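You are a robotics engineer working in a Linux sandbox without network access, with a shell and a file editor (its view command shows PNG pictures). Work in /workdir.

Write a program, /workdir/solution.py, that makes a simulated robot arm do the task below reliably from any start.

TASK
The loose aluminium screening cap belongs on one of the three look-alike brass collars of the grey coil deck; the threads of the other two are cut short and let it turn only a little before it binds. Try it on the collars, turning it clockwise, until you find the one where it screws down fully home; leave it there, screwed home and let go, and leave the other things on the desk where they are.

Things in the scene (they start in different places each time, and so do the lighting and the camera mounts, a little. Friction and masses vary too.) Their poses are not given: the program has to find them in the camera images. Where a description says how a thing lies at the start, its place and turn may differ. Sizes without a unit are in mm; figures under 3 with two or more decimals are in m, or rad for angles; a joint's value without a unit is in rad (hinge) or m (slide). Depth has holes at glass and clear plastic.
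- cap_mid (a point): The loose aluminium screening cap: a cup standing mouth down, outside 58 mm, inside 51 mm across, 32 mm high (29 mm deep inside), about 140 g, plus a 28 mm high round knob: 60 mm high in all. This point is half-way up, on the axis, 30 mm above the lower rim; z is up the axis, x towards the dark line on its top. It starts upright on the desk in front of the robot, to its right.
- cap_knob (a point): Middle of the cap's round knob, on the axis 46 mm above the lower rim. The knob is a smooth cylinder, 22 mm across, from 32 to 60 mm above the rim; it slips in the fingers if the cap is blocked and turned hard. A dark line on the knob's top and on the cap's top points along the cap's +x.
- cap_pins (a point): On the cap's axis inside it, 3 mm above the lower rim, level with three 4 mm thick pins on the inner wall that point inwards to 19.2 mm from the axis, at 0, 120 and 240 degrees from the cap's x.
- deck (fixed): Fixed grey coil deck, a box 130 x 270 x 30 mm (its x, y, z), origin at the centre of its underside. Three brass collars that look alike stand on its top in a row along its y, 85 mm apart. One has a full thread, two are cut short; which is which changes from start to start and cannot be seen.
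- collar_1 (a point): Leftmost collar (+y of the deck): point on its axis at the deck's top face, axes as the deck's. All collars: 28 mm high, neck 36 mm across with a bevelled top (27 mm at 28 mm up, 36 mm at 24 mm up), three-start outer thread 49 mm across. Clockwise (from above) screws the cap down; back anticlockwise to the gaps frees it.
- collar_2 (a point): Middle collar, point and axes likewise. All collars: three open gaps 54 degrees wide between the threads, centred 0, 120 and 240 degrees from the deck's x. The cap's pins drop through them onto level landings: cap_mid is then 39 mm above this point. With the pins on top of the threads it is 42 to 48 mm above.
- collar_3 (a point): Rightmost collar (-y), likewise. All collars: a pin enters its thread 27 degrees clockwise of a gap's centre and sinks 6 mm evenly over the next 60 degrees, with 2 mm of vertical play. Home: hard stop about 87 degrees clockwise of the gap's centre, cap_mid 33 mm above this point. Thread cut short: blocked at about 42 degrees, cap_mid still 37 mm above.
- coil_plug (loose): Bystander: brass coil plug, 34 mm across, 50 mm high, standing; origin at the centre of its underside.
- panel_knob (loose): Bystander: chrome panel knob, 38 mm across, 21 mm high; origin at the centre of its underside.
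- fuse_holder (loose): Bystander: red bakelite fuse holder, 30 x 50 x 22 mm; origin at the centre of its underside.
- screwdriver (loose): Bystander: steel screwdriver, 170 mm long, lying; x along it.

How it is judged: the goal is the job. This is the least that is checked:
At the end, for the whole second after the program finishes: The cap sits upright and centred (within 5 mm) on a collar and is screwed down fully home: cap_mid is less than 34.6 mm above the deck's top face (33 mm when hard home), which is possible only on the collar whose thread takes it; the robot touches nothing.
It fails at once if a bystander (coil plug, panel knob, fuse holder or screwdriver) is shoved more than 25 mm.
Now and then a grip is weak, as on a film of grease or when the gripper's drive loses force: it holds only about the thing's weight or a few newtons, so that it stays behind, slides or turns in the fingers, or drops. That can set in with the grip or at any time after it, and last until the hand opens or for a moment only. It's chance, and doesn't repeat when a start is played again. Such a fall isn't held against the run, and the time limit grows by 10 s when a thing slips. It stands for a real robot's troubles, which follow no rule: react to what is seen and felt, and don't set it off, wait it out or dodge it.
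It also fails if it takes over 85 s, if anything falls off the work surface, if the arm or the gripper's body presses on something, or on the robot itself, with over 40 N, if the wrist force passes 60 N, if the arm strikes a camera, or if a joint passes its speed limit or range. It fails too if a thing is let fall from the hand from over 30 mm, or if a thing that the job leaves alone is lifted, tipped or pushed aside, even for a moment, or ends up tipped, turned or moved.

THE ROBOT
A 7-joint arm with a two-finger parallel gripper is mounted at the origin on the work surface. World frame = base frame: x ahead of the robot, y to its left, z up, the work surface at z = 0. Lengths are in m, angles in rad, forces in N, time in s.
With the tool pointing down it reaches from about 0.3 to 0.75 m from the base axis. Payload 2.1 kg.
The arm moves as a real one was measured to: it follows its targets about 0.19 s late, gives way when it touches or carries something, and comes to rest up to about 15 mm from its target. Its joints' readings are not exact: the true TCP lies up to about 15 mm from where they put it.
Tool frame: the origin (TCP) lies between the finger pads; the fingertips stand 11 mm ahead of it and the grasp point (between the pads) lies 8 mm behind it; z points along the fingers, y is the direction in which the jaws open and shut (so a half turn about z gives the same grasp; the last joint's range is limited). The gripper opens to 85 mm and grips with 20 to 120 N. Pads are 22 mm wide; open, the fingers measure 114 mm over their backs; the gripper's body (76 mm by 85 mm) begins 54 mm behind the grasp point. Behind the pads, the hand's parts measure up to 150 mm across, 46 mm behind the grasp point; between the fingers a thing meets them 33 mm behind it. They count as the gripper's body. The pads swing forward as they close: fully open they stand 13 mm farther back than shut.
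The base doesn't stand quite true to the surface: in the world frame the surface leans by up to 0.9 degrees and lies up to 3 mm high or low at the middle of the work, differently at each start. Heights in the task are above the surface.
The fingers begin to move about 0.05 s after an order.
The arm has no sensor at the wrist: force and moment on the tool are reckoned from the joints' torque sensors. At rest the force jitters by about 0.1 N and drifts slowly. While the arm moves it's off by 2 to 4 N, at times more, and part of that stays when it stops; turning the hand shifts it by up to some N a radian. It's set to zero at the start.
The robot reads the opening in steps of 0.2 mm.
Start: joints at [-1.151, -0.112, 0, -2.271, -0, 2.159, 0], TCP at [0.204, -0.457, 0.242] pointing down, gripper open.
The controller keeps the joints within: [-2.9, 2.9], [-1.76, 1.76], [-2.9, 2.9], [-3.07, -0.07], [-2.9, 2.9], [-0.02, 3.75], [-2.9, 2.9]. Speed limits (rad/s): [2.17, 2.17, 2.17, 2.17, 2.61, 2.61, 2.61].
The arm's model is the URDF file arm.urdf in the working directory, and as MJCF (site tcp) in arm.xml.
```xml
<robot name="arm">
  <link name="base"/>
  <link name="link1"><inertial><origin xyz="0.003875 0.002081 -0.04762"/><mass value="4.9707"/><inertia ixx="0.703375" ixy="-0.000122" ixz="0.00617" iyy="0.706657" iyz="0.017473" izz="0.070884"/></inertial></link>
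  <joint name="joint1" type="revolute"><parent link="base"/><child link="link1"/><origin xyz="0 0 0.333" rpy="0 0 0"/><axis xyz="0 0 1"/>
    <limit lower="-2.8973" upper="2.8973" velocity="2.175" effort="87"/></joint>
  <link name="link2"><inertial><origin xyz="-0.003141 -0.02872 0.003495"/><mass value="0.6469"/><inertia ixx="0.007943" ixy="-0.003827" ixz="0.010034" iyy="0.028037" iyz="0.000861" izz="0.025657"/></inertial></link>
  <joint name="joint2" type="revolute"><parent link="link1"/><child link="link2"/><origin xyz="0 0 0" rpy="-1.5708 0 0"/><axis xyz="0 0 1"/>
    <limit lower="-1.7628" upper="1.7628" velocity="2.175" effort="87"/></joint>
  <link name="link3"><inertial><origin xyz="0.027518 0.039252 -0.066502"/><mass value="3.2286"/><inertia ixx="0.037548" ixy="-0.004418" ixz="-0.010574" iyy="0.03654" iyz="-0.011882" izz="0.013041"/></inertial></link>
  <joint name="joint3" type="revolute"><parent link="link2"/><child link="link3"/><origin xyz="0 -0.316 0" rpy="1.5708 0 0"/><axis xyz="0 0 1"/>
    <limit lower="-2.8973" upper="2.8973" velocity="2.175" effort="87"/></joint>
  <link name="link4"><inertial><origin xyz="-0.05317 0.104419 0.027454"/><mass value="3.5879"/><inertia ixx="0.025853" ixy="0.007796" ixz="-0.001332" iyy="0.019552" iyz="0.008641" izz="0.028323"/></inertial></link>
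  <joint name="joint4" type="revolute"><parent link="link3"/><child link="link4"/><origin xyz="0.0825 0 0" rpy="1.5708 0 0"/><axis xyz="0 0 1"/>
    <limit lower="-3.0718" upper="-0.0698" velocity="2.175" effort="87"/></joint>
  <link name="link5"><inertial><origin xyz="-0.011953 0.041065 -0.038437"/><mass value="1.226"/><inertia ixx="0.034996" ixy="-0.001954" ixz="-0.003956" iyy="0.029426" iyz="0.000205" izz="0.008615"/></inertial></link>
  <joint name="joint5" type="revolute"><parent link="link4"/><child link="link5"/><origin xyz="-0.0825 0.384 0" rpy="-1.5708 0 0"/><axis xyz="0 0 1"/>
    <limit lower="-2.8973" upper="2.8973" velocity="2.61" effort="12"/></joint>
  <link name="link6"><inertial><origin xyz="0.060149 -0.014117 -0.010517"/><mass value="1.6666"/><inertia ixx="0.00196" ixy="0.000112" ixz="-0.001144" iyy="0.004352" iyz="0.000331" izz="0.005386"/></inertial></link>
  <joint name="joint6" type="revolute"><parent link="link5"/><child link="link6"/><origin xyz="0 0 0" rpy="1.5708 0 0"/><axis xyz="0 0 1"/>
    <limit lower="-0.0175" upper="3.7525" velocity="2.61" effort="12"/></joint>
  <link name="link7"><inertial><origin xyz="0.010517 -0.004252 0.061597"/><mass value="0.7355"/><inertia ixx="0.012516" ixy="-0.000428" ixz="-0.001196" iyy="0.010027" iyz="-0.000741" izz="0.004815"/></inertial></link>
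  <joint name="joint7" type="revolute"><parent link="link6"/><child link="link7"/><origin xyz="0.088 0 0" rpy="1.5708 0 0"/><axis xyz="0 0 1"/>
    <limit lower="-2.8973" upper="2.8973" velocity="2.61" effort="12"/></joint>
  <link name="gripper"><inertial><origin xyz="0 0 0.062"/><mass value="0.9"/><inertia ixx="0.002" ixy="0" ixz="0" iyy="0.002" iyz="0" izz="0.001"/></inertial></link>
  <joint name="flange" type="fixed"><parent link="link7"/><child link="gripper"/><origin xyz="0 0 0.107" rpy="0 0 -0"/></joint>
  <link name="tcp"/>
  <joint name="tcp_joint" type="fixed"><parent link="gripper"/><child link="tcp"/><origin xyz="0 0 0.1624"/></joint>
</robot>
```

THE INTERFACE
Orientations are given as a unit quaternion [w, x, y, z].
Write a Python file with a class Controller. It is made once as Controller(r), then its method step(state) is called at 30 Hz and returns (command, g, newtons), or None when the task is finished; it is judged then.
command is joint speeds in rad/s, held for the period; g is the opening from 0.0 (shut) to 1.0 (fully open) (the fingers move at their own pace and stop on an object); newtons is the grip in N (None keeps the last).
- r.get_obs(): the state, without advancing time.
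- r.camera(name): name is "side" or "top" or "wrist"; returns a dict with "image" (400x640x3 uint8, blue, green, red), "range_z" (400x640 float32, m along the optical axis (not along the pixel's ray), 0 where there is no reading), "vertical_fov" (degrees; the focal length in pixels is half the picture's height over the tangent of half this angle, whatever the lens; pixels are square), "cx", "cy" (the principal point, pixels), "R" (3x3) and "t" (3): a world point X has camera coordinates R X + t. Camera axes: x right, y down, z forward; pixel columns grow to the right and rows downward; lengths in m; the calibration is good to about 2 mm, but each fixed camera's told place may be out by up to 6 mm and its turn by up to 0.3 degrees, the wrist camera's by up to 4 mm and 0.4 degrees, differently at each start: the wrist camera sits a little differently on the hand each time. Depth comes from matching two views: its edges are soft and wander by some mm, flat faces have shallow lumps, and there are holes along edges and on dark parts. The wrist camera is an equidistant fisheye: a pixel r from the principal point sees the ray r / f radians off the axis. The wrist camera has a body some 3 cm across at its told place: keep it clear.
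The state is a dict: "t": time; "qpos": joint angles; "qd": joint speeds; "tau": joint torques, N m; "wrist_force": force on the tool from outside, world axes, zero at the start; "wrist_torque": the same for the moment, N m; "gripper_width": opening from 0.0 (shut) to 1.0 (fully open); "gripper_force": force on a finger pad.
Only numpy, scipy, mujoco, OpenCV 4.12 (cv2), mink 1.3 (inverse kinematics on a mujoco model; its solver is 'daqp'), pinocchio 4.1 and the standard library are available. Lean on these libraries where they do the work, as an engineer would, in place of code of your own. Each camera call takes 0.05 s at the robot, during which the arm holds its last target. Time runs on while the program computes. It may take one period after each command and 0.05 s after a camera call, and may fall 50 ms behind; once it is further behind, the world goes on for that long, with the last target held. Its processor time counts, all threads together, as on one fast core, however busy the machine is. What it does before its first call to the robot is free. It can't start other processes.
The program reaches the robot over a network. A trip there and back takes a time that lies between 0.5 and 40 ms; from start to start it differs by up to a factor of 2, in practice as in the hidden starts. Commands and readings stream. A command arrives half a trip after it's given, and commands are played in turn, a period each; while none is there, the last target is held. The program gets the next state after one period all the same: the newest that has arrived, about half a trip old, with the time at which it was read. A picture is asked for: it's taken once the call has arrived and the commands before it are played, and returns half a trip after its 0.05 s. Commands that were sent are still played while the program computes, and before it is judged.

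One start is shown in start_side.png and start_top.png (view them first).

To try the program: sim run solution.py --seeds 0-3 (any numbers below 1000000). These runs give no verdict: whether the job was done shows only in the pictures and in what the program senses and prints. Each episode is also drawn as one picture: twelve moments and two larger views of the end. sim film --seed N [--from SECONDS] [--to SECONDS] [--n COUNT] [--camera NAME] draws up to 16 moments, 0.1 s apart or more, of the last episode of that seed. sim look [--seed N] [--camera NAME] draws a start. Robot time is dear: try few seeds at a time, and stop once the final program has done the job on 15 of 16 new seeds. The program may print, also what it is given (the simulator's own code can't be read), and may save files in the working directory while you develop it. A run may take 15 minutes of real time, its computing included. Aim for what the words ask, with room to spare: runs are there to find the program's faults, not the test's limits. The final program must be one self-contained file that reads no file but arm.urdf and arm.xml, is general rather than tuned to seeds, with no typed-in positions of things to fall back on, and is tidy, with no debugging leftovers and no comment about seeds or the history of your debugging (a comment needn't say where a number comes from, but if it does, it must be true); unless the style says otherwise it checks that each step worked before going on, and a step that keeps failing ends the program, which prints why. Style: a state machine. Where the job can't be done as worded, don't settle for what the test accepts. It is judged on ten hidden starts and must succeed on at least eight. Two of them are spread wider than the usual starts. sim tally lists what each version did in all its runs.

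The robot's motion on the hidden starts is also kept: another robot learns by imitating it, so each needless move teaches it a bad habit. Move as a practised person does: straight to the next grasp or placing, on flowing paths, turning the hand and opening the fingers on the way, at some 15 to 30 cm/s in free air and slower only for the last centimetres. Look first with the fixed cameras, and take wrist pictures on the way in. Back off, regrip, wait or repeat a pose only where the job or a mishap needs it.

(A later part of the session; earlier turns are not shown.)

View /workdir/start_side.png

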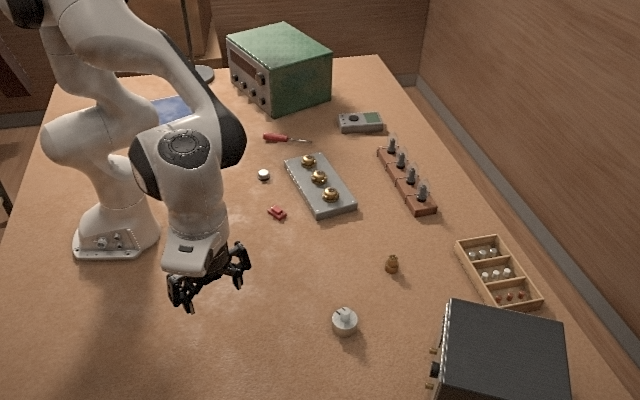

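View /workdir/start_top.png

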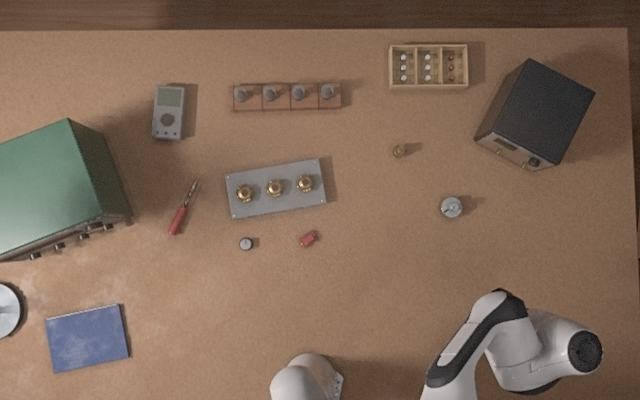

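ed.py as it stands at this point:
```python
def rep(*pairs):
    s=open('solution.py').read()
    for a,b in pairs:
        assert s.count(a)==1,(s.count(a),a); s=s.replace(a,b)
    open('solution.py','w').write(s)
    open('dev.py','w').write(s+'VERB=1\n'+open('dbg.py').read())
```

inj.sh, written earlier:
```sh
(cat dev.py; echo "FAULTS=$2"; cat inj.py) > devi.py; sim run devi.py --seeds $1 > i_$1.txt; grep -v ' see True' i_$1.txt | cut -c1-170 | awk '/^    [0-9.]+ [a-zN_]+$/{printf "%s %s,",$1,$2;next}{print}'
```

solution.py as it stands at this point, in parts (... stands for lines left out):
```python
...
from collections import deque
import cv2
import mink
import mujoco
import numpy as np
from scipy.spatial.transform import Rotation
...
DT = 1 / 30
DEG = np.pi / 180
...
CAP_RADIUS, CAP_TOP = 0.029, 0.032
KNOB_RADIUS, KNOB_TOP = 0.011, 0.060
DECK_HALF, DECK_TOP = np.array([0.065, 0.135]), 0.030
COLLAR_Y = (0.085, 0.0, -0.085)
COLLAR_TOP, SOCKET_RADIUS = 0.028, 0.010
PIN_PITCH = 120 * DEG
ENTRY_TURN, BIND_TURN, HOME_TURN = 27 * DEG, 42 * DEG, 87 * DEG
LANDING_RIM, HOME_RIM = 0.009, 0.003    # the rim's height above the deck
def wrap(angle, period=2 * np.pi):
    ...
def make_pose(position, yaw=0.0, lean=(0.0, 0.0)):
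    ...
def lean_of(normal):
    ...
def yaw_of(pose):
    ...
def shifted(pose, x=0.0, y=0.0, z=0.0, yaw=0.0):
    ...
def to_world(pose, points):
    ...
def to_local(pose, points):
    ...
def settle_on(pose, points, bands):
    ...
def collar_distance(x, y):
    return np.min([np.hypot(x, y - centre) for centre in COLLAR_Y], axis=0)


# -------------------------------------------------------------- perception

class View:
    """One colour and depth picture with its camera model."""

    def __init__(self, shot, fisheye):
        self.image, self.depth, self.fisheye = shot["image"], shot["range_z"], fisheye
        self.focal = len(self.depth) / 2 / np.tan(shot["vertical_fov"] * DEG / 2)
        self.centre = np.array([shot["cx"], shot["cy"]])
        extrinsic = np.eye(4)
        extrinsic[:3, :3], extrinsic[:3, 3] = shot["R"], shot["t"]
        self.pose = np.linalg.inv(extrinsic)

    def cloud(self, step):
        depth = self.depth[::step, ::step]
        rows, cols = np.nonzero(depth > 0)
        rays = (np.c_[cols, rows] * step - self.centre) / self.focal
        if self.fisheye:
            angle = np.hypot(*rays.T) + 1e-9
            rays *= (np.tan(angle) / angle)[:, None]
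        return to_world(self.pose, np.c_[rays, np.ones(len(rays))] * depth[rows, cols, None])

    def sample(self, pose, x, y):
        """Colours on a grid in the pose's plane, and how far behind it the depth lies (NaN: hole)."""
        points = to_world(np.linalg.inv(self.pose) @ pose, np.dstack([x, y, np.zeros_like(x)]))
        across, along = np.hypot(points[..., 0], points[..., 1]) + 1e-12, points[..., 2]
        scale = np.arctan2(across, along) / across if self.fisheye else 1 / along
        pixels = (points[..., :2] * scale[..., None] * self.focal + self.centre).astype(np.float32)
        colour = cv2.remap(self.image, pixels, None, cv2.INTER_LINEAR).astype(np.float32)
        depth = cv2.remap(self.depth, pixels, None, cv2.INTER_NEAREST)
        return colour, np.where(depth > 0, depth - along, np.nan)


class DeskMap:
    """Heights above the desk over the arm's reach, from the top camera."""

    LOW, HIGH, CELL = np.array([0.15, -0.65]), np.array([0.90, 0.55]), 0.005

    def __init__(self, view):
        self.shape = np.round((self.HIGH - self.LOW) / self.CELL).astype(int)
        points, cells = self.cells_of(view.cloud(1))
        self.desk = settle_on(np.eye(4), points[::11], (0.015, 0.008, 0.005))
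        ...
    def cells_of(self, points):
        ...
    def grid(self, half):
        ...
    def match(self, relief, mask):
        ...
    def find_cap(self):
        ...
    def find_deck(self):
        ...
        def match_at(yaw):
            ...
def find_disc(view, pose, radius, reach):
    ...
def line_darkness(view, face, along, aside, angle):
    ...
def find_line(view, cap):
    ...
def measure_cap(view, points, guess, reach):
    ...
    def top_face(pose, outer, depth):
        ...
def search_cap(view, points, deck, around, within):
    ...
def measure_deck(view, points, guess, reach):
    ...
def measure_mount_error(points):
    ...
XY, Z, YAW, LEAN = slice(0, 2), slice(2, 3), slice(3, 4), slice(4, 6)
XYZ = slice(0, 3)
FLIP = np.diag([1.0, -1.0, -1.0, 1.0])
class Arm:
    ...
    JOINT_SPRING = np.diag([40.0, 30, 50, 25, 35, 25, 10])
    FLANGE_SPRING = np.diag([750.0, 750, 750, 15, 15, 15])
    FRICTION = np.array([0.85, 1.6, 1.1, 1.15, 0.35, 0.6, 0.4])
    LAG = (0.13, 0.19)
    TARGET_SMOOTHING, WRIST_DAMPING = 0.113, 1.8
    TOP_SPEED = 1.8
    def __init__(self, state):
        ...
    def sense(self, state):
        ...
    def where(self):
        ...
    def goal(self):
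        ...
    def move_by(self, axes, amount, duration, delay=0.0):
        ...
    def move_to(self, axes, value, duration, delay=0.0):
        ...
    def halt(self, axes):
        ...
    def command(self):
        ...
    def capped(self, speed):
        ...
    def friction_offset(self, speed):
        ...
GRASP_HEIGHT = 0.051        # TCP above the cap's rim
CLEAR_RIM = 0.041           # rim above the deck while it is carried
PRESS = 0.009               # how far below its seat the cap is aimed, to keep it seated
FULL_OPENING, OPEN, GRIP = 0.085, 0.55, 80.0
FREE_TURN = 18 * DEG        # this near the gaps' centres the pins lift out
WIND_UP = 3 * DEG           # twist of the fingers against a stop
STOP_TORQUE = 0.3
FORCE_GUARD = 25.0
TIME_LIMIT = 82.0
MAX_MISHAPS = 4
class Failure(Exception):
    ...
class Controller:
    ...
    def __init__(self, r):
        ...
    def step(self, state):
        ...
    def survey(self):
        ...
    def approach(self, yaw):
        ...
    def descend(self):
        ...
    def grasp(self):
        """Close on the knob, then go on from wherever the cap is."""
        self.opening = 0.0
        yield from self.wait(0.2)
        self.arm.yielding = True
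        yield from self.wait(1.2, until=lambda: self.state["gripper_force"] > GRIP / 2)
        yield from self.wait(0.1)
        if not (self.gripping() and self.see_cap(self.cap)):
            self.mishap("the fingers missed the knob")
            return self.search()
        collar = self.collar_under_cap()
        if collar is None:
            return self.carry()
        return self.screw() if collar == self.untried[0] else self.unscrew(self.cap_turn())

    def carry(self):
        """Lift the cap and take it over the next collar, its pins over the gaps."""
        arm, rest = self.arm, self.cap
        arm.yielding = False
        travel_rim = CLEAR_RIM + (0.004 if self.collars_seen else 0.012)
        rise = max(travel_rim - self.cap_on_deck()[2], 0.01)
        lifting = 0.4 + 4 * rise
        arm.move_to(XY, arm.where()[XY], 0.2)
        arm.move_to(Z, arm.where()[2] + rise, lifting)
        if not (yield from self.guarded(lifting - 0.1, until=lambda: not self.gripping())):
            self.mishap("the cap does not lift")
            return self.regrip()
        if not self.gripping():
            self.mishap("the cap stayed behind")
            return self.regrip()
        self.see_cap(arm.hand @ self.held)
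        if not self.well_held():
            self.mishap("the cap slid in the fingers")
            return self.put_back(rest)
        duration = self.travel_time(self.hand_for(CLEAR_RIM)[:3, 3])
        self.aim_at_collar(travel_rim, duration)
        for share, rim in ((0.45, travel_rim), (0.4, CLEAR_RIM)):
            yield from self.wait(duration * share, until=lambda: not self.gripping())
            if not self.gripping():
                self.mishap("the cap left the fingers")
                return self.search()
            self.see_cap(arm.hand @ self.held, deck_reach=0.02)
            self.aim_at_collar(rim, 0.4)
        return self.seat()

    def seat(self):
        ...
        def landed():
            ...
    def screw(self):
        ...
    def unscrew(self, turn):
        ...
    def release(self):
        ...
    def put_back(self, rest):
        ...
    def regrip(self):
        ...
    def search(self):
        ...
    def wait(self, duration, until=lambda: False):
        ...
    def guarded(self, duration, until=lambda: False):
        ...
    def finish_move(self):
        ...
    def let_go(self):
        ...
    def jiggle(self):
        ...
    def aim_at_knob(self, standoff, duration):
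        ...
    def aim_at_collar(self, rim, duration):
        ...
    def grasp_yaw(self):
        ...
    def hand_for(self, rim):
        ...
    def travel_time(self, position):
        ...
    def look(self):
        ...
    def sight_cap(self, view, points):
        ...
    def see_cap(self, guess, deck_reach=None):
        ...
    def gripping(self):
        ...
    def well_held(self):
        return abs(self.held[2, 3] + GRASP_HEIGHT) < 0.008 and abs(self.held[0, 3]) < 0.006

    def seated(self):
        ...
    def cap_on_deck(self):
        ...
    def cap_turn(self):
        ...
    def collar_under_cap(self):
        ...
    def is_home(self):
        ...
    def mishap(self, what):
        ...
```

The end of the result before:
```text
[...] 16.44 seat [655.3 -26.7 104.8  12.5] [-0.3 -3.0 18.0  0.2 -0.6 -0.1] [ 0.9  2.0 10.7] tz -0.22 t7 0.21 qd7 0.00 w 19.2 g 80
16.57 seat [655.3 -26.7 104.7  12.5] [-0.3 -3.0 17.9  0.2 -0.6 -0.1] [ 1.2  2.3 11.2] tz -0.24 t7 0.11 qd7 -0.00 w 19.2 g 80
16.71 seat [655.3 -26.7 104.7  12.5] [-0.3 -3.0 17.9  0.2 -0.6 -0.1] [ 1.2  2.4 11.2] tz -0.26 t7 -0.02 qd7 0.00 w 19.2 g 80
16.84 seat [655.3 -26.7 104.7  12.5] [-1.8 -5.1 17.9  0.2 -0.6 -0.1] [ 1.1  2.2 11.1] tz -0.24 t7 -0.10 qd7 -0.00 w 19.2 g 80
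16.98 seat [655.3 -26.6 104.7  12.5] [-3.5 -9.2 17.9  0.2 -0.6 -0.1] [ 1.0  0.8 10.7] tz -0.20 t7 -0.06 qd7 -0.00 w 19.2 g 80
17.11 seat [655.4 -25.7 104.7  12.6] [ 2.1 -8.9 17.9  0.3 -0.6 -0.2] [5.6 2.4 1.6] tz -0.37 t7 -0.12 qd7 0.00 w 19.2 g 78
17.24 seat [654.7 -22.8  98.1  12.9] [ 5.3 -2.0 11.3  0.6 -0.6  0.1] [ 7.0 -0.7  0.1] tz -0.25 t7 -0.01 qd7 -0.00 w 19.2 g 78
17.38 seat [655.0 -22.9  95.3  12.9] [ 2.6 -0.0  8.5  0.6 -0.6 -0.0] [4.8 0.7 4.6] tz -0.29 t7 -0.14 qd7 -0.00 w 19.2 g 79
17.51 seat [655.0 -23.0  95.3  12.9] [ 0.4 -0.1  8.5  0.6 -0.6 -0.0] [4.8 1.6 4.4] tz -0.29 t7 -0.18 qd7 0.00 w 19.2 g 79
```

```bash
cd /workdir; python - <<'E'
from ed import rep
rep(('np.array([0.90, 0.55])','np.array([0.95, 0.55])'),
('''        yield from self.wait(1.2, until=lambda: self.state["gripper_force"] > GRIP / 2)
        yield from self.wait(0.1)
''','''        yield from self.wait(0.8, until=self.gripping)
        yield from self.wait(0.17)
'''),
('''        collar = self.collar_under_cap()
''','''        if self.state["gripper_force"] < GRIP / 4:
            self.mishap("the fingers closed without force")
            return self.regrip()
        collar = self.collar_under_cap()
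'''),
('arm, rest = self.arm, self.cap','arm, rest, hold = self.arm, self.cap, self.held'),
('''        if not self.gripping():
            self.mishap("the cap stayed behind")
            return self.regrip()
        self.see_cap(arm.hand @ self.held)
        if not self.well_held():
''','''        if not self.gripping() or (not self.see_cap(arm.hand @ hold) and self.see_cap(rest)):
            self.mishap("the cap stayed behind")
            return self.regrip()
        if hold[2, 3] - self.held[2, 3] > 0.005:
'''),
('abs(self.held[2, 3] + GRASP_HEIGHT) < 0.008','abs(self.held[2, 3] + GRASP_HEIGHT) < 0.009'),
)
E
sed -n '/- the job/,$p' solution.py; sim run solution.py --seeds 100-107
```

```text
# ----------------------------------------------------------------- the job

GRASP_HEIGHT = 0.051        # TCP above the cap's rim
CLEAR_RIM = 0.041           # rim above the deck while it is carried
PRESS = 0.009               # how far below its seat the cap is aimed, to keep it seated
FULL_OPENING, OPEN, GRIP = 0.085, 0.55, 80.0
FREE_TURN = 18 * DEG        # this near the gaps' centres the pins lift out
WIND_UP = 3 * DEG           # twist of the fingers against a stop
STOP_TORQUE = 0.3
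FORCE_GUARD = 25.0
TIME_LIMIT = 82.0
MAX_MISHAPS = 4


class Failure(Exception):
    """The job cannot go on."""


class Controller:
    """State machine. A state is a generator: it yields once a period and returns the next state."""

    def __init__(self, r):
        self.robot = r
        self.state = r.get_obs()
        self.arm = Arm(self.state)
        self.opening = 1.0
        self.cap = self.deck = None
        self.held = None            # the cap's pose in the hand frame
        self.untried = []           # y of the collars not yet ruled out, the current one first
        self.collars_seen = 0       # in the last picture of the deck
        self.mount = self.mount_fix = None
        self.mishaps = {}
        self.running = self.survey()

    def step(self, state):
        self.state = state
        self.arm.sense(state)
        while self.running is not None:
            try:
                if state["t"] > TIME_LIMIT:
                    raise Failure("out of time")
                next(self.running)
                return self.arm.command(), self.opening, GRIP
            except StopIteration as done:
                self.running = done.value
            except Failure as reason:
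                print(f"Stopped in state '{self.running.__name__}': {reason}.")
                self.running = None
        return None

    # ---- states

    def survey(self):
        """Find the cap and the deck from above, and true up the wrist camera on the fingers."""
        desk_map = DeskMap(View(self.robot.camera("top"), fisheye=False))
        self.cap, self.deck = desk_map.find_cap(), desk_map.find_deck()
        if self.cap is None or self.deck is None:
            self.mishap("the top camera does not show both the cap and the deck")
            yield
            return self.survey()
        self.untried = sorted(COLLAR_Y, key=lambda y: abs(y - self.cap_on_deck()[1]))
        view = View(self.robot.camera("wrist"), fisheye=True)
        error = measure_mount_error(to_local(self.arm.hand, view.cloud(1)))
        told = np.linalg.inv(self.arm.hand) @ view.pose
        self.mount = make_pose([*-error, 0]) @ told
        self.mount_fix = np.linalg.inv(told) @ self.mount
        view.pose = view.pose @ self.mount_fix
        sighted = self.sight_cap(view, view.cloud(2))
        return self.approach(self.grasp_yaw() if sighted else yaw_of(self.deck) - 45 * DEG)

    def approach(self, yaw):
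        """Swing in over the cap, and sight it with the wrist camera on the way."""
        above = shifted(self.cap, z=GRASP_HEIGHT + 0.06)[:3, 3]
        duration = self.travel_time(above)
        self.arm.move_to(XY, above[:2], duration)
        self.arm.move_to(Z, above[2], duration + 0.3)
        self.arm.move_to(YAW, yaw, duration + 0.3)
        yield from self.wait(duration - 0.35)
        while not self.sight_cap(*self.look()):
            self.mishap("the wrist camera does not show the cap")
            yield from self.wait(0.2)
        return self.descend()

    def descend(self):
        """Come down around the knob, turning the hand and taking a close look on the way."""
        self.opening = OPEN
        yaw = self.grasp_yaw()
        duration = max(0.7, abs(yaw - self.arm.reference[3]) / 1.1,
                       self.travel_time(shifted(self.cap, z=GRASP_HEIGHT + 0.04)[:3, 3]))
        self.arm.move_to(YAW, yaw, duration)
        self.aim_at_knob(0.04, duration)
        yield from self.wait(duration - 0.1)
        if not self.see_cap(self.cap):
            self.mishap("lost sight of the cap")
            return self.search()
        self.aim_at_knob(0.04, 0.35)
        self.aim_at_knob(0.0, 0.7)
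        if not (yield from self.finish_move()):
            self.mishap("the fingers met something beside the knob")
            return self.search()
        return self.grasp()

    def grasp(self):
        """Close on the knob, then go on from wherever the cap is."""
        self.opening = 0.0
        yield from self.wait(0.2)
        self.arm.yielding = True
        yield from self.wait(0.8, until=self.gripping)
        yield from self.wait(0.17)
        if not (self.gripping() and self.see_cap(self.cap)):
            self.mishap("the fingers missed the knob")
            return self.search()
        if self.state["gripper_force"] < GRIP / 4:
            self.mishap("the fingers closed without force")
            return self.regrip()
        collar = self.collar_under_cap()
        if collar is None:
            return self.carry()
        return self.screw() if collar == self.untried[0] else self.unscrew(self.cap_turn())

    def carry(self):
        """Lift the cap and take it over the next collar, its pins over the gaps."""
        arm, rest, hold = self.arm, self.cap, self.held
        arm.yielding = False
        travel_rim = CLEAR_RIM + (0.004 if self.collars_seen else 0.012)
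        rise = max(travel_rim - self.cap_on_deck()[2], 0.01)
        lifting = 0.4 + 4 * rise
        arm.move_to(XY, arm.where()[XY], 0.2)
        arm.move_to(Z, arm.where()[2] + rise, lifting)
        if not (yield from self.guarded(lifting - 0.1, until=lambda: not self.gripping())):
            self.mishap("the cap does not lift")
            return self.regrip()
        if not self.gripping() or (not self.see_cap(arm.hand @ hold) and self.see_cap(rest)):
            self.mishap("the cap stayed behind")
            return self.regrip()
        if hold[2, 3] - self.held[2, 3] > 0.005:
            self.mishap("the cap slid in the fingers")
            return self.put_back(rest)
        duration = self.travel_time(self.hand_for(CLEAR_RIM)[:3, 3])
        self.aim_at_collar(travel_rim, duration)
        for share, rim in ((0.45, travel_rim), (0.4, CLEAR_RIM)):
            yield from self.wait(duration * share, until=lambda: not self.gripping())
            if not self.gripping():
                self.mishap("the cap left the fingers")
                return self.search()
            self.see_cap(arm.hand @ self.held, deck_reach=0.02)
            self.aim_at_collar(rim, 0.4)
        return self.seat()

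    def seat(self):
        """Lower the cap until its pins rest on the landings."""
        arm = self.arm

        def landed():
            return self.seated() or not self.gripping()

        yield from self.wait(1.0, until=lambda: np.linalg.norm((arm.goal() - arm.where())[XY]) < 0.010)
        if self.collars_seen < 2:
            self.see_cap(arm.hand @ self.held, deck_reach=0.02)
            self.aim_at_collar(CLEAR_RIM, 0.3)
        self.aim_at_collar(LANDING_RIM - PRESS, 0.9)
        yield from self.guarded(0.9, until=landed)
        arm.yielding = True
        yield from self.guarded(0.3, until=landed)
        if not landed():
            yield from self.jiggle()
        yield from self.wait(0.07)
        self.cap = arm.hand @ self.held
        if not self.gripping():
            self.mishap("the cap left the fingers")
            return self.search()
        self.see_cap(self.cap, deck_reach=0.008)
        if self.collar_under_cap() != self.untried[0]:
            self.mishap("the cap does not drop onto the collar")
            return self.carry()
        return self.screw() if self.well_held() else self.regrip()

    def screw(self):
        """Turn clockwise until the cap stops, then see how far it got."""
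        arm = self.arm
        start_turn, start_yaw, start_hold = self.cap_turn(), arm.where()[3], yaw_of(self.held)
        twists = deque([Arm.FRICTION[6]] * 30, maxlen=30)
        arm.move_to(Z, arm.where()[2] - PRESS, 0.3)
        speed, stopped = 0.0, False
        while not stopped:
            turn = start_turn + start_yaw - arm.reference[3]
            if turn > HOME_TURN + 16 * DEG:
                break
            near_stop = -8 * DEG < turn - BIND_TURN < 8 * DEG or turn > HOME_TURN - 8 * DEG
            speed += 0.4 * ((20 if near_stop else 60) * DEG - speed)
            arm.move_by(YAW, -speed * DT, DT)
            if ENTRY_TURN < turn < HOME_TURN:
                arm.move_by(Z, -speed * DT * (LANDING_RIM - HOME_RIM) / (HOME_TURN - ENTRY_TURN), DT)
            yield
            twists.append(arm.twist)
            stopped = min(twists[-1], twists[-2]) - np.median(twists) > STOP_TORQUE
        arm.halt(YAW)
        yield from self.wait(0.2)
        if not self.see_cap(arm.hand @ self.held, deck_reach=0.008):
            self.mishap("lost sight of the cap")
            return self.search()
        if stopped and self.is_home():
            return self.release()
        if stopped and abs(self.cap_turn() - BIND_TURN) < 12 * DEG:
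            self.untried.pop(0)
            if not self.untried:
                raise Failure("the cap binds on all three collars")
            return self.unscrew(BIND_TURN + WIND_UP)
        if abs(wrap(yaw_of(self.held) - start_hold)) > 8 * DEG:
            self.mishap("the knob turned in the fingers")
            return self.regrip()
        self.mishap("the cap caught short of a stop")
        return self.carry() if abs(self.cap_turn()) < FREE_TURN else self.screw()

    def unscrew(self, turn):
        """Turn back until the pins stand in the gaps."""
        arm = self.arm
        duration = 0.3 + abs(turn) / (80 * DEG)
        arm.move_to(YAW, arm.where()[3] + turn, duration)
        arm.move_to(Z, arm.where()[2], duration)
        yield from self.wait(duration + 0.1)
        if not self.see_cap(arm.hand @ self.held, deck_reach=0.008):
            self.mishap("lost sight of the cap")
            return self.search()
        if abs(self.cap_turn()) > FREE_TURN:
            self.mishap("the cap did not turn back to the gaps")
            return self.regrip()
        return self.carry()

    def release(self):
        """Let go, rise clear, and check that the cap stayed home."""
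        yield from self.let_go()
        self.arm.move_by(Z, 0.06, 0.7)
        yield from self.finish_move()
        if not (self.see_cap(self.cap, deck_reach=0.008) and self.is_home()):
            self.mishap("the cap is not home after letting go")
            return self.search()
        print(f"The cap is screwed home on collar {COLLAR_Y.index(self.untried[0]) + 1}: turned "
              f"{self.cap_turn() / DEG:.0f} degrees, rim {self.cap_on_deck()[2] * 1000:.1f} mm above the deck.")
        return None

    def put_back(self, rest):
        """Lower a badly held cap to where it was lifted from."""
        self.arm.halt(XYZ)
        self.arm.move_to(Z, (rest @ np.linalg.inv(self.held))[2, 3] - 0.002, 0.6)
        yield from self.finish_move()
        self.cap = rest
        return self.regrip()

    def regrip(self):
        """Take a fresh hold of the cap where it stands."""
        yield from self.let_go()
        if not self.see_cap(self.cap):
            return self.search()
        yaw = self.grasp_yaw()
        duration = 0.5 + abs(yaw - self.arm.where()[3]) / 1.2
        self.arm.move_to(YAW, yaw, duration)
        self.aim_at_knob(0.0, duration)
        yield from self.finish_move()
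        return self.grasp()

    def search(self):
        """Rise with open fingers and look for the cap around where it was last seen."""
        yield from self.let_go()
        self.arm.move_to(Z, self.deck[2, 3] + 0.14, 0.8)
        self.arm.move_to(LEAN, lean_of(self.deck[:3, 2]), 0.8)
        while True:
            yield from self.finish_move()
            view, points = self.look()
            self.deck, _ = measure_deck(view, points, self.deck, 0.025)
            cap = search_cap(view, points, self.deck, self.arm.hand[:3, 3], 0.3)
            if cap is not None:
                self.cap = cap
                return self.descend()
            self.mishap("the cap is not standing anywhere in view")
            outward = self.arm.hand[:2, 0]
            self.arm.move_to(XY, self.cap[:2, 3] + 0.06 * outward, 0.8)

    # ---- moves within a state

    def wait(self, duration, until=lambda: False):
        for _ in range(round(duration / DT)):
            if until():
                return
            yield

    def guarded(self, duration, until=lambda: False):
        """Let the strokes run; stop them and return False if the hand meets something hard."""
        before = np.array(self.state["wrist_force"])
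        for _ in self.wait(duration, until):
            if np.linalg.norm(self.state["wrist_force"] - before) > FORCE_GUARD:
                self.arm.halt(XYZ)
                return False
            yield
        return True

    def finish_move(self):
        remaining = max(map(len, self.arm.strokes), default=0) * DT
        return (yield from self.guarded(remaining + Arm.LAG[1]))

    def let_go(self):
        self.arm.halt(XYZ)
        self.opening = OPEN
        yield from self.wait(0.2)
        yield from self.wait(1.0, until=lambda: self.state["gripper_width"] > OPEN - 0.15)
        self.arm.yielding = False

    def jiggle(self):
        """Nudge a cap that rests on the thread's top towards the centre, then round it, until it drops."""
        centre = self.arm.goal()[XY]
        x, y = centre - self.arm.where()[XY]
        for angle in np.arctan2(y, x) + np.arange(-30, 690, 60) * DEG:
            self.arm.move_to(XY, centre + 0.008 * np.array([np.cos(angle), np.sin(angle)]), 0.25)
            yield from self.wait(0.17, until=self.seated)
            if self.seated():
                break
        self.arm.move_to(XY, self.arm.where()[XY], 0.25)
        yield from self.wait(0.25)

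    def aim_at_knob(self, standoff, duration):
        self.arm.move_to(XYZ, shifted(self.cap, z=GRASP_HEIGHT + standoff)[:3, 3], duration)
        self.arm.move_to(LEAN, lean_of(self.cap[:3, 2]), duration)

    def aim_at_collar(self, rim, duration):
        hand = self.hand_for(rim)
        self.arm.move_to(XYZ, hand[:3, 3], duration)
        self.arm.move_to(YAW, yaw_of(hand), duration)
        self.arm.move_to(LEAN, lean_of(hand[:3, 2]), duration)

    def grasp_yaw(self):
        """The yaw to grasp at, so that the hand is about square to the deck when the pins meet the gaps."""
        if self.collar_under_cap() is not None:
            middle = yaw_of(self.deck) - self.cap_turn()
        else:
            middle = 0.75 * (yaw_of(self.deck) - 30 * DEG) + 0.25 * self.arm.goal()[3]
        return middle + wrap(yaw_of(self.cap) + 5 * DEG - middle, PIN_PITCH)

    def hand_for(self, rim):
        """The hand pose that holds the cap over the current collar, its pins over the gaps."""
        middle = 35 * DEG + yaw_of(self.held)
        cap = shifted(self.deck, 0, self.untried[0], rim, middle - wrap(middle, PIN_PITCH))
        return cap @ np.linalg.inv(self.held)

    def travel_time(self, position):
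        return 0.45 + np.linalg.norm(position - self.arm.reference[XYZ]) / 0.25

    # ---- what is seen and felt

    def look(self):
        view = View(self.robot.camera("wrist"), fisheye=True)
        view.pose = view.pose @ self.mount_fix
        return view, view.cloud(2)

    def sight_cap(self, view, points):
        """Pick the cap out on the desk; its shift from the last estimate holds for the deck as well."""
        cap = search_cap(view, points, self.deck, self.cap[:3, 3], 0.06)
        if cap is not None:
            self.deck[:3, 3] += cap[:3, 3] - self.cap[:3, 3]
            self.cap = cap
        return cap is not None

    def see_cap(self, guess, deck_reach=None):
        """Update the cap, and the deck if asked, from a wrist picture; False if the cap is not there."""
        view, points = self.look()
        if deck_reach:
            self.deck, self.collars_seen = measure_deck(view, points[::3], self.deck, deck_reach)
        cap = measure_cap(view, points, guess, 0.010)
        if cap is not None:
            self.cap, self.held = cap, self.mount @ np.linalg.inv(view.pose) @ cap
        return cap is not None

    def gripping(self):
        return abs(self.state["gripper_width"] * FULL_OPENING - 2 * KNOB_RADIUS) < 0.007

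    def well_held(self):
        return abs(self.held[2, 3] + GRASP_HEIGHT) < 0.009 and abs(self.held[0, 3]) < 0.006

    def seated(self):
        return to_local(self.deck, (self.arm.hand @ self.held)[:3, 3])[2] < LANDING_RIM + 0.0025

    def cap_on_deck(self):
        return to_local(self.deck, self.cap[:3, 3])

    def cap_turn(self):
        """How far clockwise of the gaps' centres the pins were last seen."""
        middle = (55 if self.cap_on_deck()[2] < (LANDING_RIM + HOME_RIM) / 2 else 25) * DEG
        return middle + wrap(yaw_of(self.deck) - yaw_of(self.cap) - middle, PIN_PITCH)

    def collar_under_cap(self):
        x, y, rim = self.cap_on_deck()
        nearest = min(COLLAR_Y, key=lambda centre: abs(y - centre))
        return nearest if np.hypot(x, y - nearest) < 0.008 and rim < LANDING_RIM + 0.003 else None

    def is_home(self):
        return (self.collar_under_cap() is not None and self.cap_turn() > HOME_TURN - 15 * DEG
                and self.cap_on_deck()[2] < HOME_RIM + 0.0012)

    def mishap(self, what):
        self.mishaps[what] = self.mishaps.get(what, 0) + 1
        if self.mishaps[what] >= MAX_MISHAPS:
            raise Failure(f"{what} ({MAX_MISHAPS} times)")
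        print(f"{self.state['t']:.1f} s: {what}.")
seed 100: ran (16.97 s, 0.06 s of it while the program computed)
  peaks (forces smoothed over 0.04 s; joint_speed as a share of its limit): {'wrist_N': 10.05, 'joint_speed': 0.48}
  printed:
    The cap is screwed home on collar 2: turned 84 degrees, rim 3.4 mm above the deck.
seed 101: ran (12.96 s, 0.05 s of it while the program computed)
  peaks (forces smoothed over 0.04 s; joint_speed as a share of its limit): {'wrist_N': 13.72, 'joint_speed': 0.59}
  printed:
    The cap is screwed home on collar 3: turned 85 degrees, rim 3.2 mm above the deck.
seed 102: ran (17.07 s, 0.06 s of it while the program computed)
  peaks (forces smoothed over 0.04 s; joint_speed as a share of its limit): {'wrist_N': 11.6, 'joint_speed': 0.48}
  printed:
    The cap is screwed home on collar 2: turned 85 degrees, rim 3.5 mm above the deck.
seed 103: ran (22.89 s, 0.07 s of it while the program computed)
  peaks (forces smoothed over 0.04 s; joint_speed as a share of its limit): {'wrist_N': 12.08, 'joint_speed': 0.48}
  printed:
    The cap is screwed home on collar 1: turned 84 degrees, rim 3.2 mm above the deck.
seed 104: ran (16.83 s, 0.12 s of it while the program computed)
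  peaks (forces smoothed over 0.04 s; joint_speed as a share of its limit): {'wrist_N': 10.41, 'joint_speed': 0.57}
  printed:
    The cap is screwed home on collar 2: turned 86 degrees, rim 3.4 mm above the deck.
seed 105: ran (12.75 s, 0.05 s of it while the program computed)
  peaks (forces smoothed over 0.04 s; joint_speed as a share of its limit): {'wrist_N': 10.5, 'joint_speed': 0.42}
  printed:
    The cap is screwed home on collar 3: turned 87 degrees, rim 3.4 mm above the deck.
seed 106: ran (17.03 s, 0.12 s of it while the program computed)
  peaks (forces smoothed over 0.04 s; joint_speed as a share of its limit): {'wrist_N': 11.16, 'joint_speed': 0.48}
  printed:
    The cap is screwed home on collar 2: turned 84 degrees, rim 3.3 mm above the deck.
seed 107: ran (22.47 s)
  peaks (forces smoothed over 0.04 s; joint_speed as a share of its limit): {'wrist_N': 11.67, 'joint_speed': 0.48}
  printed:
    The cap is screwed home on collar 1: turned 84 degrees, rim 3.2 mm above the deck.
seed 100 drawn, picture: /workdir/pics/film_35_100.png
seed 101 drawn, picture: /workdir/pics/film_35_101.png
seed 102 drawn, picture: /workdir/pics/film_35_102.png
seed 103 drawn, picture: /workdir/pics/film_35_103.png
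seed 104 drawn, picture: /workdir/pics/film_35_104.png
seed 105 drawn, picture: /workdir/pics/film_35_105.png
seed 106 drawn, picture: /workdir/pics/film_35_106.png
seed 107 drawn, picture: /workdir/pics/film_35_107.png
8 run
```

```bash
cd /workdir; bash inj.sh 7 "[('carry',1,0,9),('carry',2,.42,.1),('screw',1,2.1,9)]"; sim run solution.py --seeds 108-115
```

```text
seed 7: ran (22.07 s, 0.07 s of it while the program computed)
  peaks (forces smoothed over 0.04 s; joint_speed as a share of its limit): {'wrist_N': 10.54, 'joint_speed': 0.4}
  printed:
0.00 approach,1.68 descend,3.27 grasp,3.64 carry,    INJECT ('carry', 1, 0, 9) 3.6417
       4.33 see False held [  -1.5    0.7  -48.6 -125.6    0.3   -0.5] rel [ -11.7 -361.4  -29. ] turn 4.8 deck [593.9 -21.3  38.9  -8.    0.7  -0.6]
    4.3 s: the cap stayed behind.
4.33 regrip,5.38 grasp,5.75 carry,    INJECT ('carry', 2, 0.42, 0.1) 6.2
       6.43 see False held [   1.5    0.5  -46.2 -125.4   -0.3   -0.6] rel [ -11.1 -364.6  -28.7] turn 5.1 deck [593.9 -21.3  38.9  -8.    0.7  -0.6]
    6.4 s: the cap stayed behind.
6.43 regrip,7.59 grasp,7.96 carry,10.08 seat,11.30 screw,    INJECT ('screw', 1, 2.1, 9) 13.4167
    14.4 s: the knob turned in the fingers.
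14.42 regrip,15.59 grasp,15.96 screw,    17.2 s: the knob turned in the fingers.
17.21 regrip,18.42 grasp,18.78 screw,19.57 release,    The cap is screwed home on collar 3: turned 85 degrees, rim 3.2 mm above the deck.
20.72 None,    log 6251
seed 7 drawn, picture: /workdir/pics/film_36_7.png
1 run
seed 108: ran (21.62 s, 0.06 s of it while the program computed)
  peaks (forces smoothed over 0.04 s; joint_speed as a share of its limit): {'wrist_N': 16.3, 'joint_speed': 0.49}
  printed:
    The cap is screwed home on collar 1: turned 86 degrees, rim 3.4 mm above the deck.
seed 109: ran (22.42 s, 0.11 s of it while the program computed)
  peaks (forces smoothed over 0.04 s; joint_speed as a share of its limit): {'wrist_N': 9.26, 'joint_speed': 0.48}
  printed:
    The cap is screwed home on collar 1: turned 81 degrees, rim 3.4 mm above the deck.
seed 110: ran (17.33 s, 0.07 s of it while the program computed)
  peaks (forces smoothed over 0.04 s; joint_speed as a share of its limit): {'wrist_N': 8.98, 'joint_speed': 0.52}
  printed:
    The cap is screwed home on collar 2: turned 84 degrees, rim 3.3 mm above the deck.
seed 111: ran (14.83 s, 0.07 s of it while the program computed)
  peaks (forces smoothed over 0.04 s; joint_speed as a share of its limit): {'wrist_N': 13.54, 'joint_speed': 0.4}
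  printed:
    The cap is screwed home on collar 3: turned 86 degrees, rim 3.2 mm above the deck.
seed 112: ran (16.94 s, 0.07 s of it while the program computed)
  peaks (forces smoothed over 0.04 s; joint_speed as a share of its limit): {'wrist_N': 9.29, 'joint_speed': 0.48}
  printed:
    The cap is screwed home on collar 2: turned 83 degrees, rim 3.2 mm above the deck.
seed 113: ran (11.88 s, 0.11 s of it while the program computed)
  peaks (forces smoothed over 0.04 s; joint_speed as a share of its limit): {'wrist_N': 9.54, 'joint_speed': 0.4}
  printed:
    The cap is screwed home on collar 3: turned 86 degrees, rim 3.2 mm above the deck.
seed 114: ran (19.37 s, 0.08 s of it while the program computed)
  peaks (forces smoothed over 0.04 s; joint_speed as a share of its limit): {'wrist_N': 11.4, 'joint_speed': 0.48}
  printed:
    The cap is screwed home on collar 2: turned 87 degrees, rim 3.2 mm above the deck.
seed 115: ran (12.96 s, 0.05 s of it while the program computed)
  peaks (forces smoothed over 0.04 s; joint_speed as a share of its limit): {'wrist_N': 13.6, 'joint_speed': 0.57}
  printed:
    The cap is screwed home on collar 3: turned 85 degrees, rim 3.1 mm above the deck.
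seed 108 drawn, picture: /workdir/pics/film_44_108.png
seed 109 drawn, picture: /workdir/pics/film_44_109.png
seed 110 drawn, picture: /workdir/pics/film_44_110.png
seed 111 drawn, picture: /workdir/pics/film_44_111.png
seed 112 drawn, picture: /workdir/pics/film_44_112.png
seed 113 drawn, picture: /workdir/pics/film_44_113.png
seed 114 drawn, picture: /workdir/pics/film_44_114.png
seed 115 drawn, picture: /workdir/pics/film_44_115.png
8 run
```

```bash
cd /workdir; sed -n '/14.4 s/,$p' i_7.txt | cut -c1-130; python - <<'E'
import pickle,numpy as np,cv2
log,_=pickle.load(open('data/r_6251.pkl','rb'))
for l in log:
    if 15.9<l['t']<17.25: print('%.2f %.1f %.1f tw %.2f tz %.2f g %.0f w %.1f'%(l['t'],l['ref'][3]*57.3,l['at'][3]*57.3,l['twist'],l['wrist_torque'][2],l['gripper_force'],l['gripper_width']*85))
ims=[cv2.resize(cv2.imread(f'pics/film_{35 if s<108 else 44}_{s}.png')[675:,:600],(400,300),interpolation=cv2.INTER_AREA) for s in range(100,116)]
cv2.imwrite('a.png',np.vstack([np.hstack(ims[i:i+4]) for i in range(0,16,4)]))
E
sim film --seed 111 --from 5.5 --to 11 --n 12 --camera wrist; sim tally
```

View /workdir/a.png

```text
    14.4 s: the knob turned in the fingers.
    14.42 regrip
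       14.68 see True held [  -0.7    3.4  -43.6 -112.6    0.2    0.1] rel [  0.3 -84.8   3.3] turn 85.3 deck [592.3 -21.1  36.9  
    15.59 grasp
       15.96 see True held [  -0.4    0.4  -51.8 -124.3   -0.1    0.1] rel [  0.6 -85.3   3.3] turn 84.3 deck [592.3 -21.1  36.9  
    15.96 screw
       17.21 see True held [   0.4    0.7  -48.3 -108.     0.4   -0.5] rel [ -0.5 -85.9   3.4] turn 84.0 deck [592.5 -21.3  37.   
    17.2 s: the knob turned in the fingers.
    17.21 regrip
       17.47 see True held [  -0.3    0.4  -48.4 -111.     0.2    0.4] rel [ -0.8 -85.1   3.2] turn 86.1 deck [592.5 -21.3  37.   
    18.42 grasp
       18.78 see True held [  -0.8    0.2  -51.7 -124.1   -0.4   -0. ] rel [ -0.2 -85.2   3.2] turn 84.8 deck [592.5 -21.3  37.   
    18.78 screw
       19.57 see True held [  -0.6    0.4  -51.6 -121.4   -0.2   -0.3] rel [ -0.  -85.4   3.2] turn 86.8 deck [592.4 -21.4  37.   
    19.57 release
       20.72 see True held [  -0.1   -1.7 -115.8 -120.1   -0.    -0.1] rel [ -0.8 -84.7   3.2] turn 84.8 deck [592.9 -24.   36.9  
    The cap is screwed home on collar 3: turned 85 degrees, rim 3.2 mm above the deck.
    20.72 None
    log 6251
seed 7 drawn, picture: /workdir/pics/film_36_7.png
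1 run
15.93 -86.3 -86.0 tw -0.25 tz -0.03 g 78 w 18.9
15.96 -86.5 -86.0 tw -0.23 tz -0.03 g 78 w 18.9
16.04 -87.0 -86.0 tw -0.19 tz -0.04 g 78 w 18.9
16.07 -87.5 -86.0 tw -0.15 tz -0.05 g 65 w 19.4
16.11 -88.1 -86.0 tw -0.06 tz -0.06 g 19 w 21.1
16.14 -88.7 -86.0 tw 0.06 tz -0.04 g 7 w 21.6
16.18 -89.3 -86.0 tw 0.21 tz -0.02 g 5 w 21.6
16.21 -90.0 -86.0 tw 0.27 tz -0.01 g 5 w 21.6
16.24 -90.6 -86.2 tw 0.28 tz -0.02 g 4 w 21.6
16.27 -91.3 -86.5 tw 0.29 tz 0.03 g 4 w 21.6
16.31 -91.9 -86.9 tw 0.29 tz -0.05 g 4 w 21.6
16.34 -92.6 -87.4 tw 0.30 tz -0.05 g 4 w 21.6
16.38 -93.3 -87.9 tw 0.30 tz -0.06 g 4 w 21.6
16.41 -93.9 -88.5 tw 0.30 tz -0.01 g 4 w 21.6
16.44 -94.6 -89.1 tw 0.30 tz 0.02 g 4 w 21.6
16.48 -95.3 -89.7 tw 0.30 tz -0.05 g 4 w 21.6
16.51 -95.9 -90.3 tw 0.30 tz -0.04 g 4 w 21.6
16.54 -96.6 -90.9 tw 0.30 tz 0.01 g 4 w 21.6
16.57 -97.3 -91.6 tw 0.30 tz -0.07 g 4 w 21.6
16.61 -97.9 -92.2 tw 0.30 tz -0.08 g 4 w 21.6
16.64 -98.6 -92.9 tw 0.30 tz -0.07 g 4 w 21.6
16.68 -99.3 -93.6 tw 0.30 tz 0.04 g 4 w 21.6
16.71 -99.9 -94.2 tw 0.31 tz -0.02 g 4 w 21.6
16.74 -100.6 -94.9 tw 0.31 tz 0.01 g 4 w 21.6
16.77 -101.3 -95.6 tw 0.31 tz 0.03 g 4 w 21.6
16.81 -101.9 -96.3 tw 0.31 tz 0.02 g 4 w 21.6
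16.84 -102.6 -96.9 tw 0.31 tz -0.02 g 4 w 21.6
16.88 -103.3 -97.6 tw 0.31 tz 0.03 g 4 w 21.6
16.91 -103.9 -98.3 tw 0.31 tz -0.05 g 4 w 21.6
16.94 -104.6 -98.9 tw 0.31 tz -0.17 g 4 w 21.6
16.98 -105.3 -99.6 tw 0.31 tz -0.10 g 4 w 21.6
17.01 -104.0 -100.3 tw 0.31 tz -0.04 g 4 w 21.6
17.04 -101.6 -100.9 tw 0.31 tz -0.04 g 4 w 21.6
17.07 -100.3 -101.6 tw 0.09 tz -0.02 g 4 w 21.6
17.11 -100.3 -102.2 tw -0.07 tz -0.06 g 4 w 21.6
17.14 -100.3 -102.3 tw -0.08 tz -0.06 g 4 w 21.6
17.18 -100.3 -102.2 tw -0.11 tz -0.08 g 4 w 21.6
17.21 -100.3 -102.0 tw -0.12 tz 0.02 g 4 w 21.6
picture: /workdir/pics/part_0_111.png
version 1, probe.py: 6 runs, on seeds 0-5; peak wrist force 0 N, highest fall 0 mm, largest shift of a thing to be left alone 0 mm
version 2, probe.py: 2 runs, on seeds 0-1; peak wrist force 1 N, highest fall 0 mm, largest shift of a thing to be left alone 0 mm
version 3, dev.py: 1 runs, on seeds 0; peak wrist force 8 N, highest fall 0 mm, largest shift of a thing to be left alone 0 mm
version 4, dev.py: 3 runs, on seeds 0-2; peak wrist force 10 N, highest fall 0 mm, largest shift of a thing to be left alone 0 mm
version 5, dev.py: 4 runs, on seeds 1-4; peak wrist force 17 N, highest fall 1 mm, largest shift of a thing to be left alone 0 mm
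version 6, dev.py: 6 runs, on seeds 5-10; peak wrist force 15 N, highest fall 0 mm, largest shift of a thing to be left alone 0 mm
version 7, probe.py: 2 runs, on seeds 4-5; peak wrist force 12 N, highest fall 0 mm, largest shift of a thing to be left alone 0 mm
version 8, devi.py: 1 runs, on seeds 6; peak wrist force 9 N, highest fall 0 mm, largest shift of a thing to be left alone 0 mm
version 9, devi.py: 1 runs, on seeds 7; peak wrist force 9 N, highest fall 52 mm, largest shift of a thing to be left alone 0 mm
version 10, devi.py: 1 runs, on seeds 8; peak wrist force 10 N, highest fall 4 mm, largest shift of a thing to be left alone 0 mm
version 11, solution.py as it stands: 16 runs, on seeds 100-115; peak wrist force 16 N, highest fall 0 mm, largest shift of a thing to be left alone 0 mm
version 12, devi.py: 1 runs, on seeds 7; peak wrist force 10 N, highest fall 11 mm, largest shift of a thing to be left alone 0 mm
```

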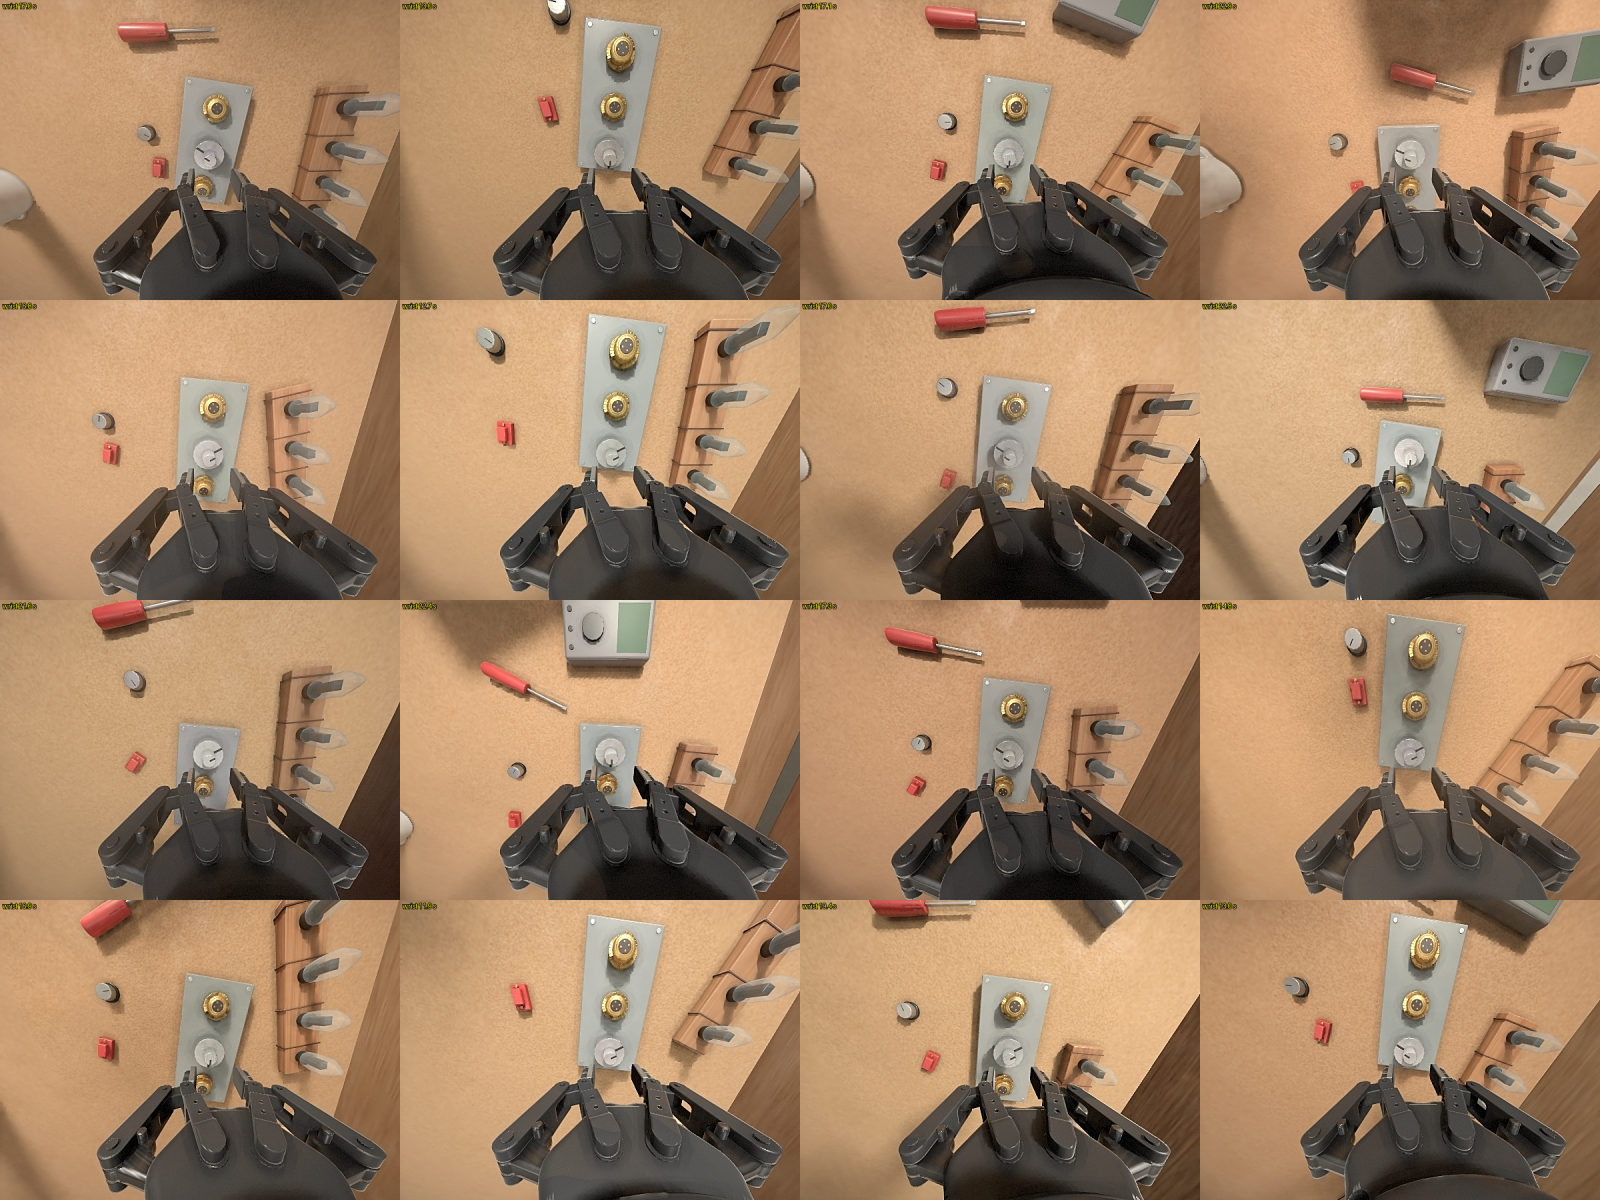

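View /workdir/pics/part_0_111.png

```bash
cd /workdir; mkdir -p dev; mv base.py dbg.py dev.py devi.py ed.py fit.py id.py inj.py inj.sh k.py k2.py lg.py p1.py p2.py pc.py plant.py probe.py t.py t2.py tq.py tune.py v.py o.txt o2.txt i_*.txt data dev/; ls; grep -niE 'seed|debug|pickle|open\(' solution.py; head -20 solution.py; wc -l solution.py
```

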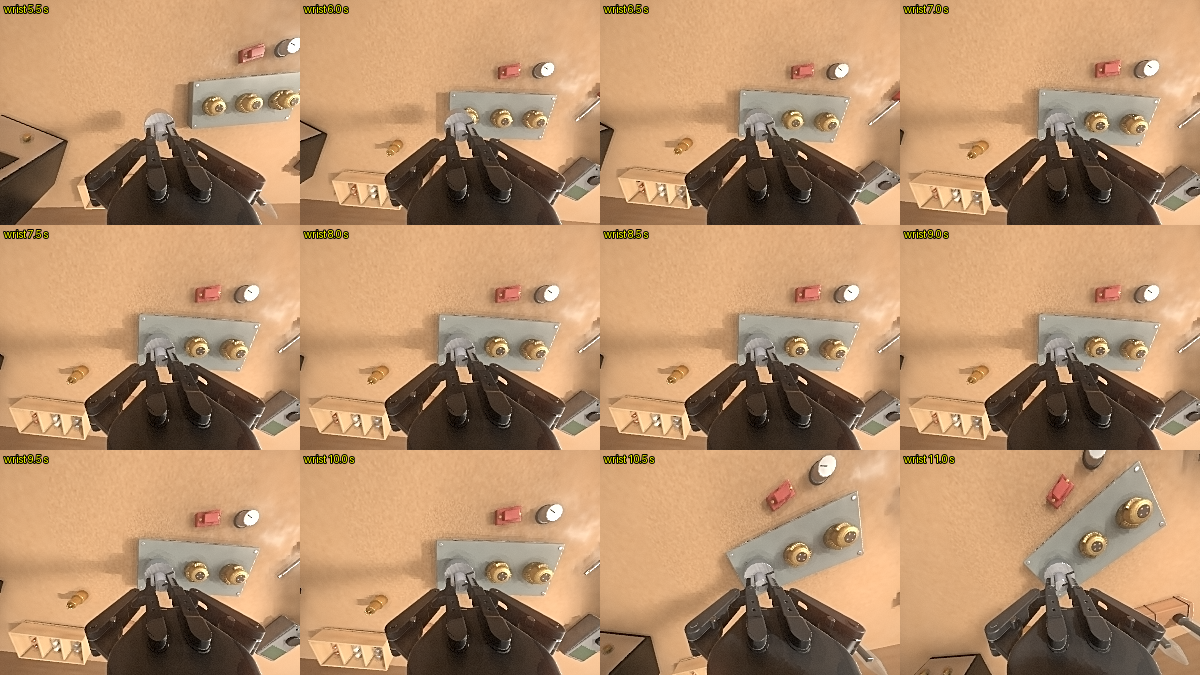

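```text
a.png
arm.urdf
arm.xml
b.png
dev
pics
solution.py
start_side.png
start_top.png
"""Screw the screening cap home on the one collar whose thread takes it.

The top camera finds the cap and the deck. The wrist camera refines both on the
way in: faces from depth, centres and angles from colour. The cap is tried on
the collars in turn, nearest first. The load on the last joint tells when it stops;
its seen angle and height tell whether it is home, bound, or slipping in the fingers.

Poses are 4x4 matrices in the world frame as the joint readings give it. The
cap's origin is the centre of its rim, the deck's the centre of its top face.
"""
from collections import deque

import cv2
import mink
import mujoco
import numpy as np
from scipy.spatial.transform import Rotation

cv2.setNumThreads(1)

835 solution.py
```

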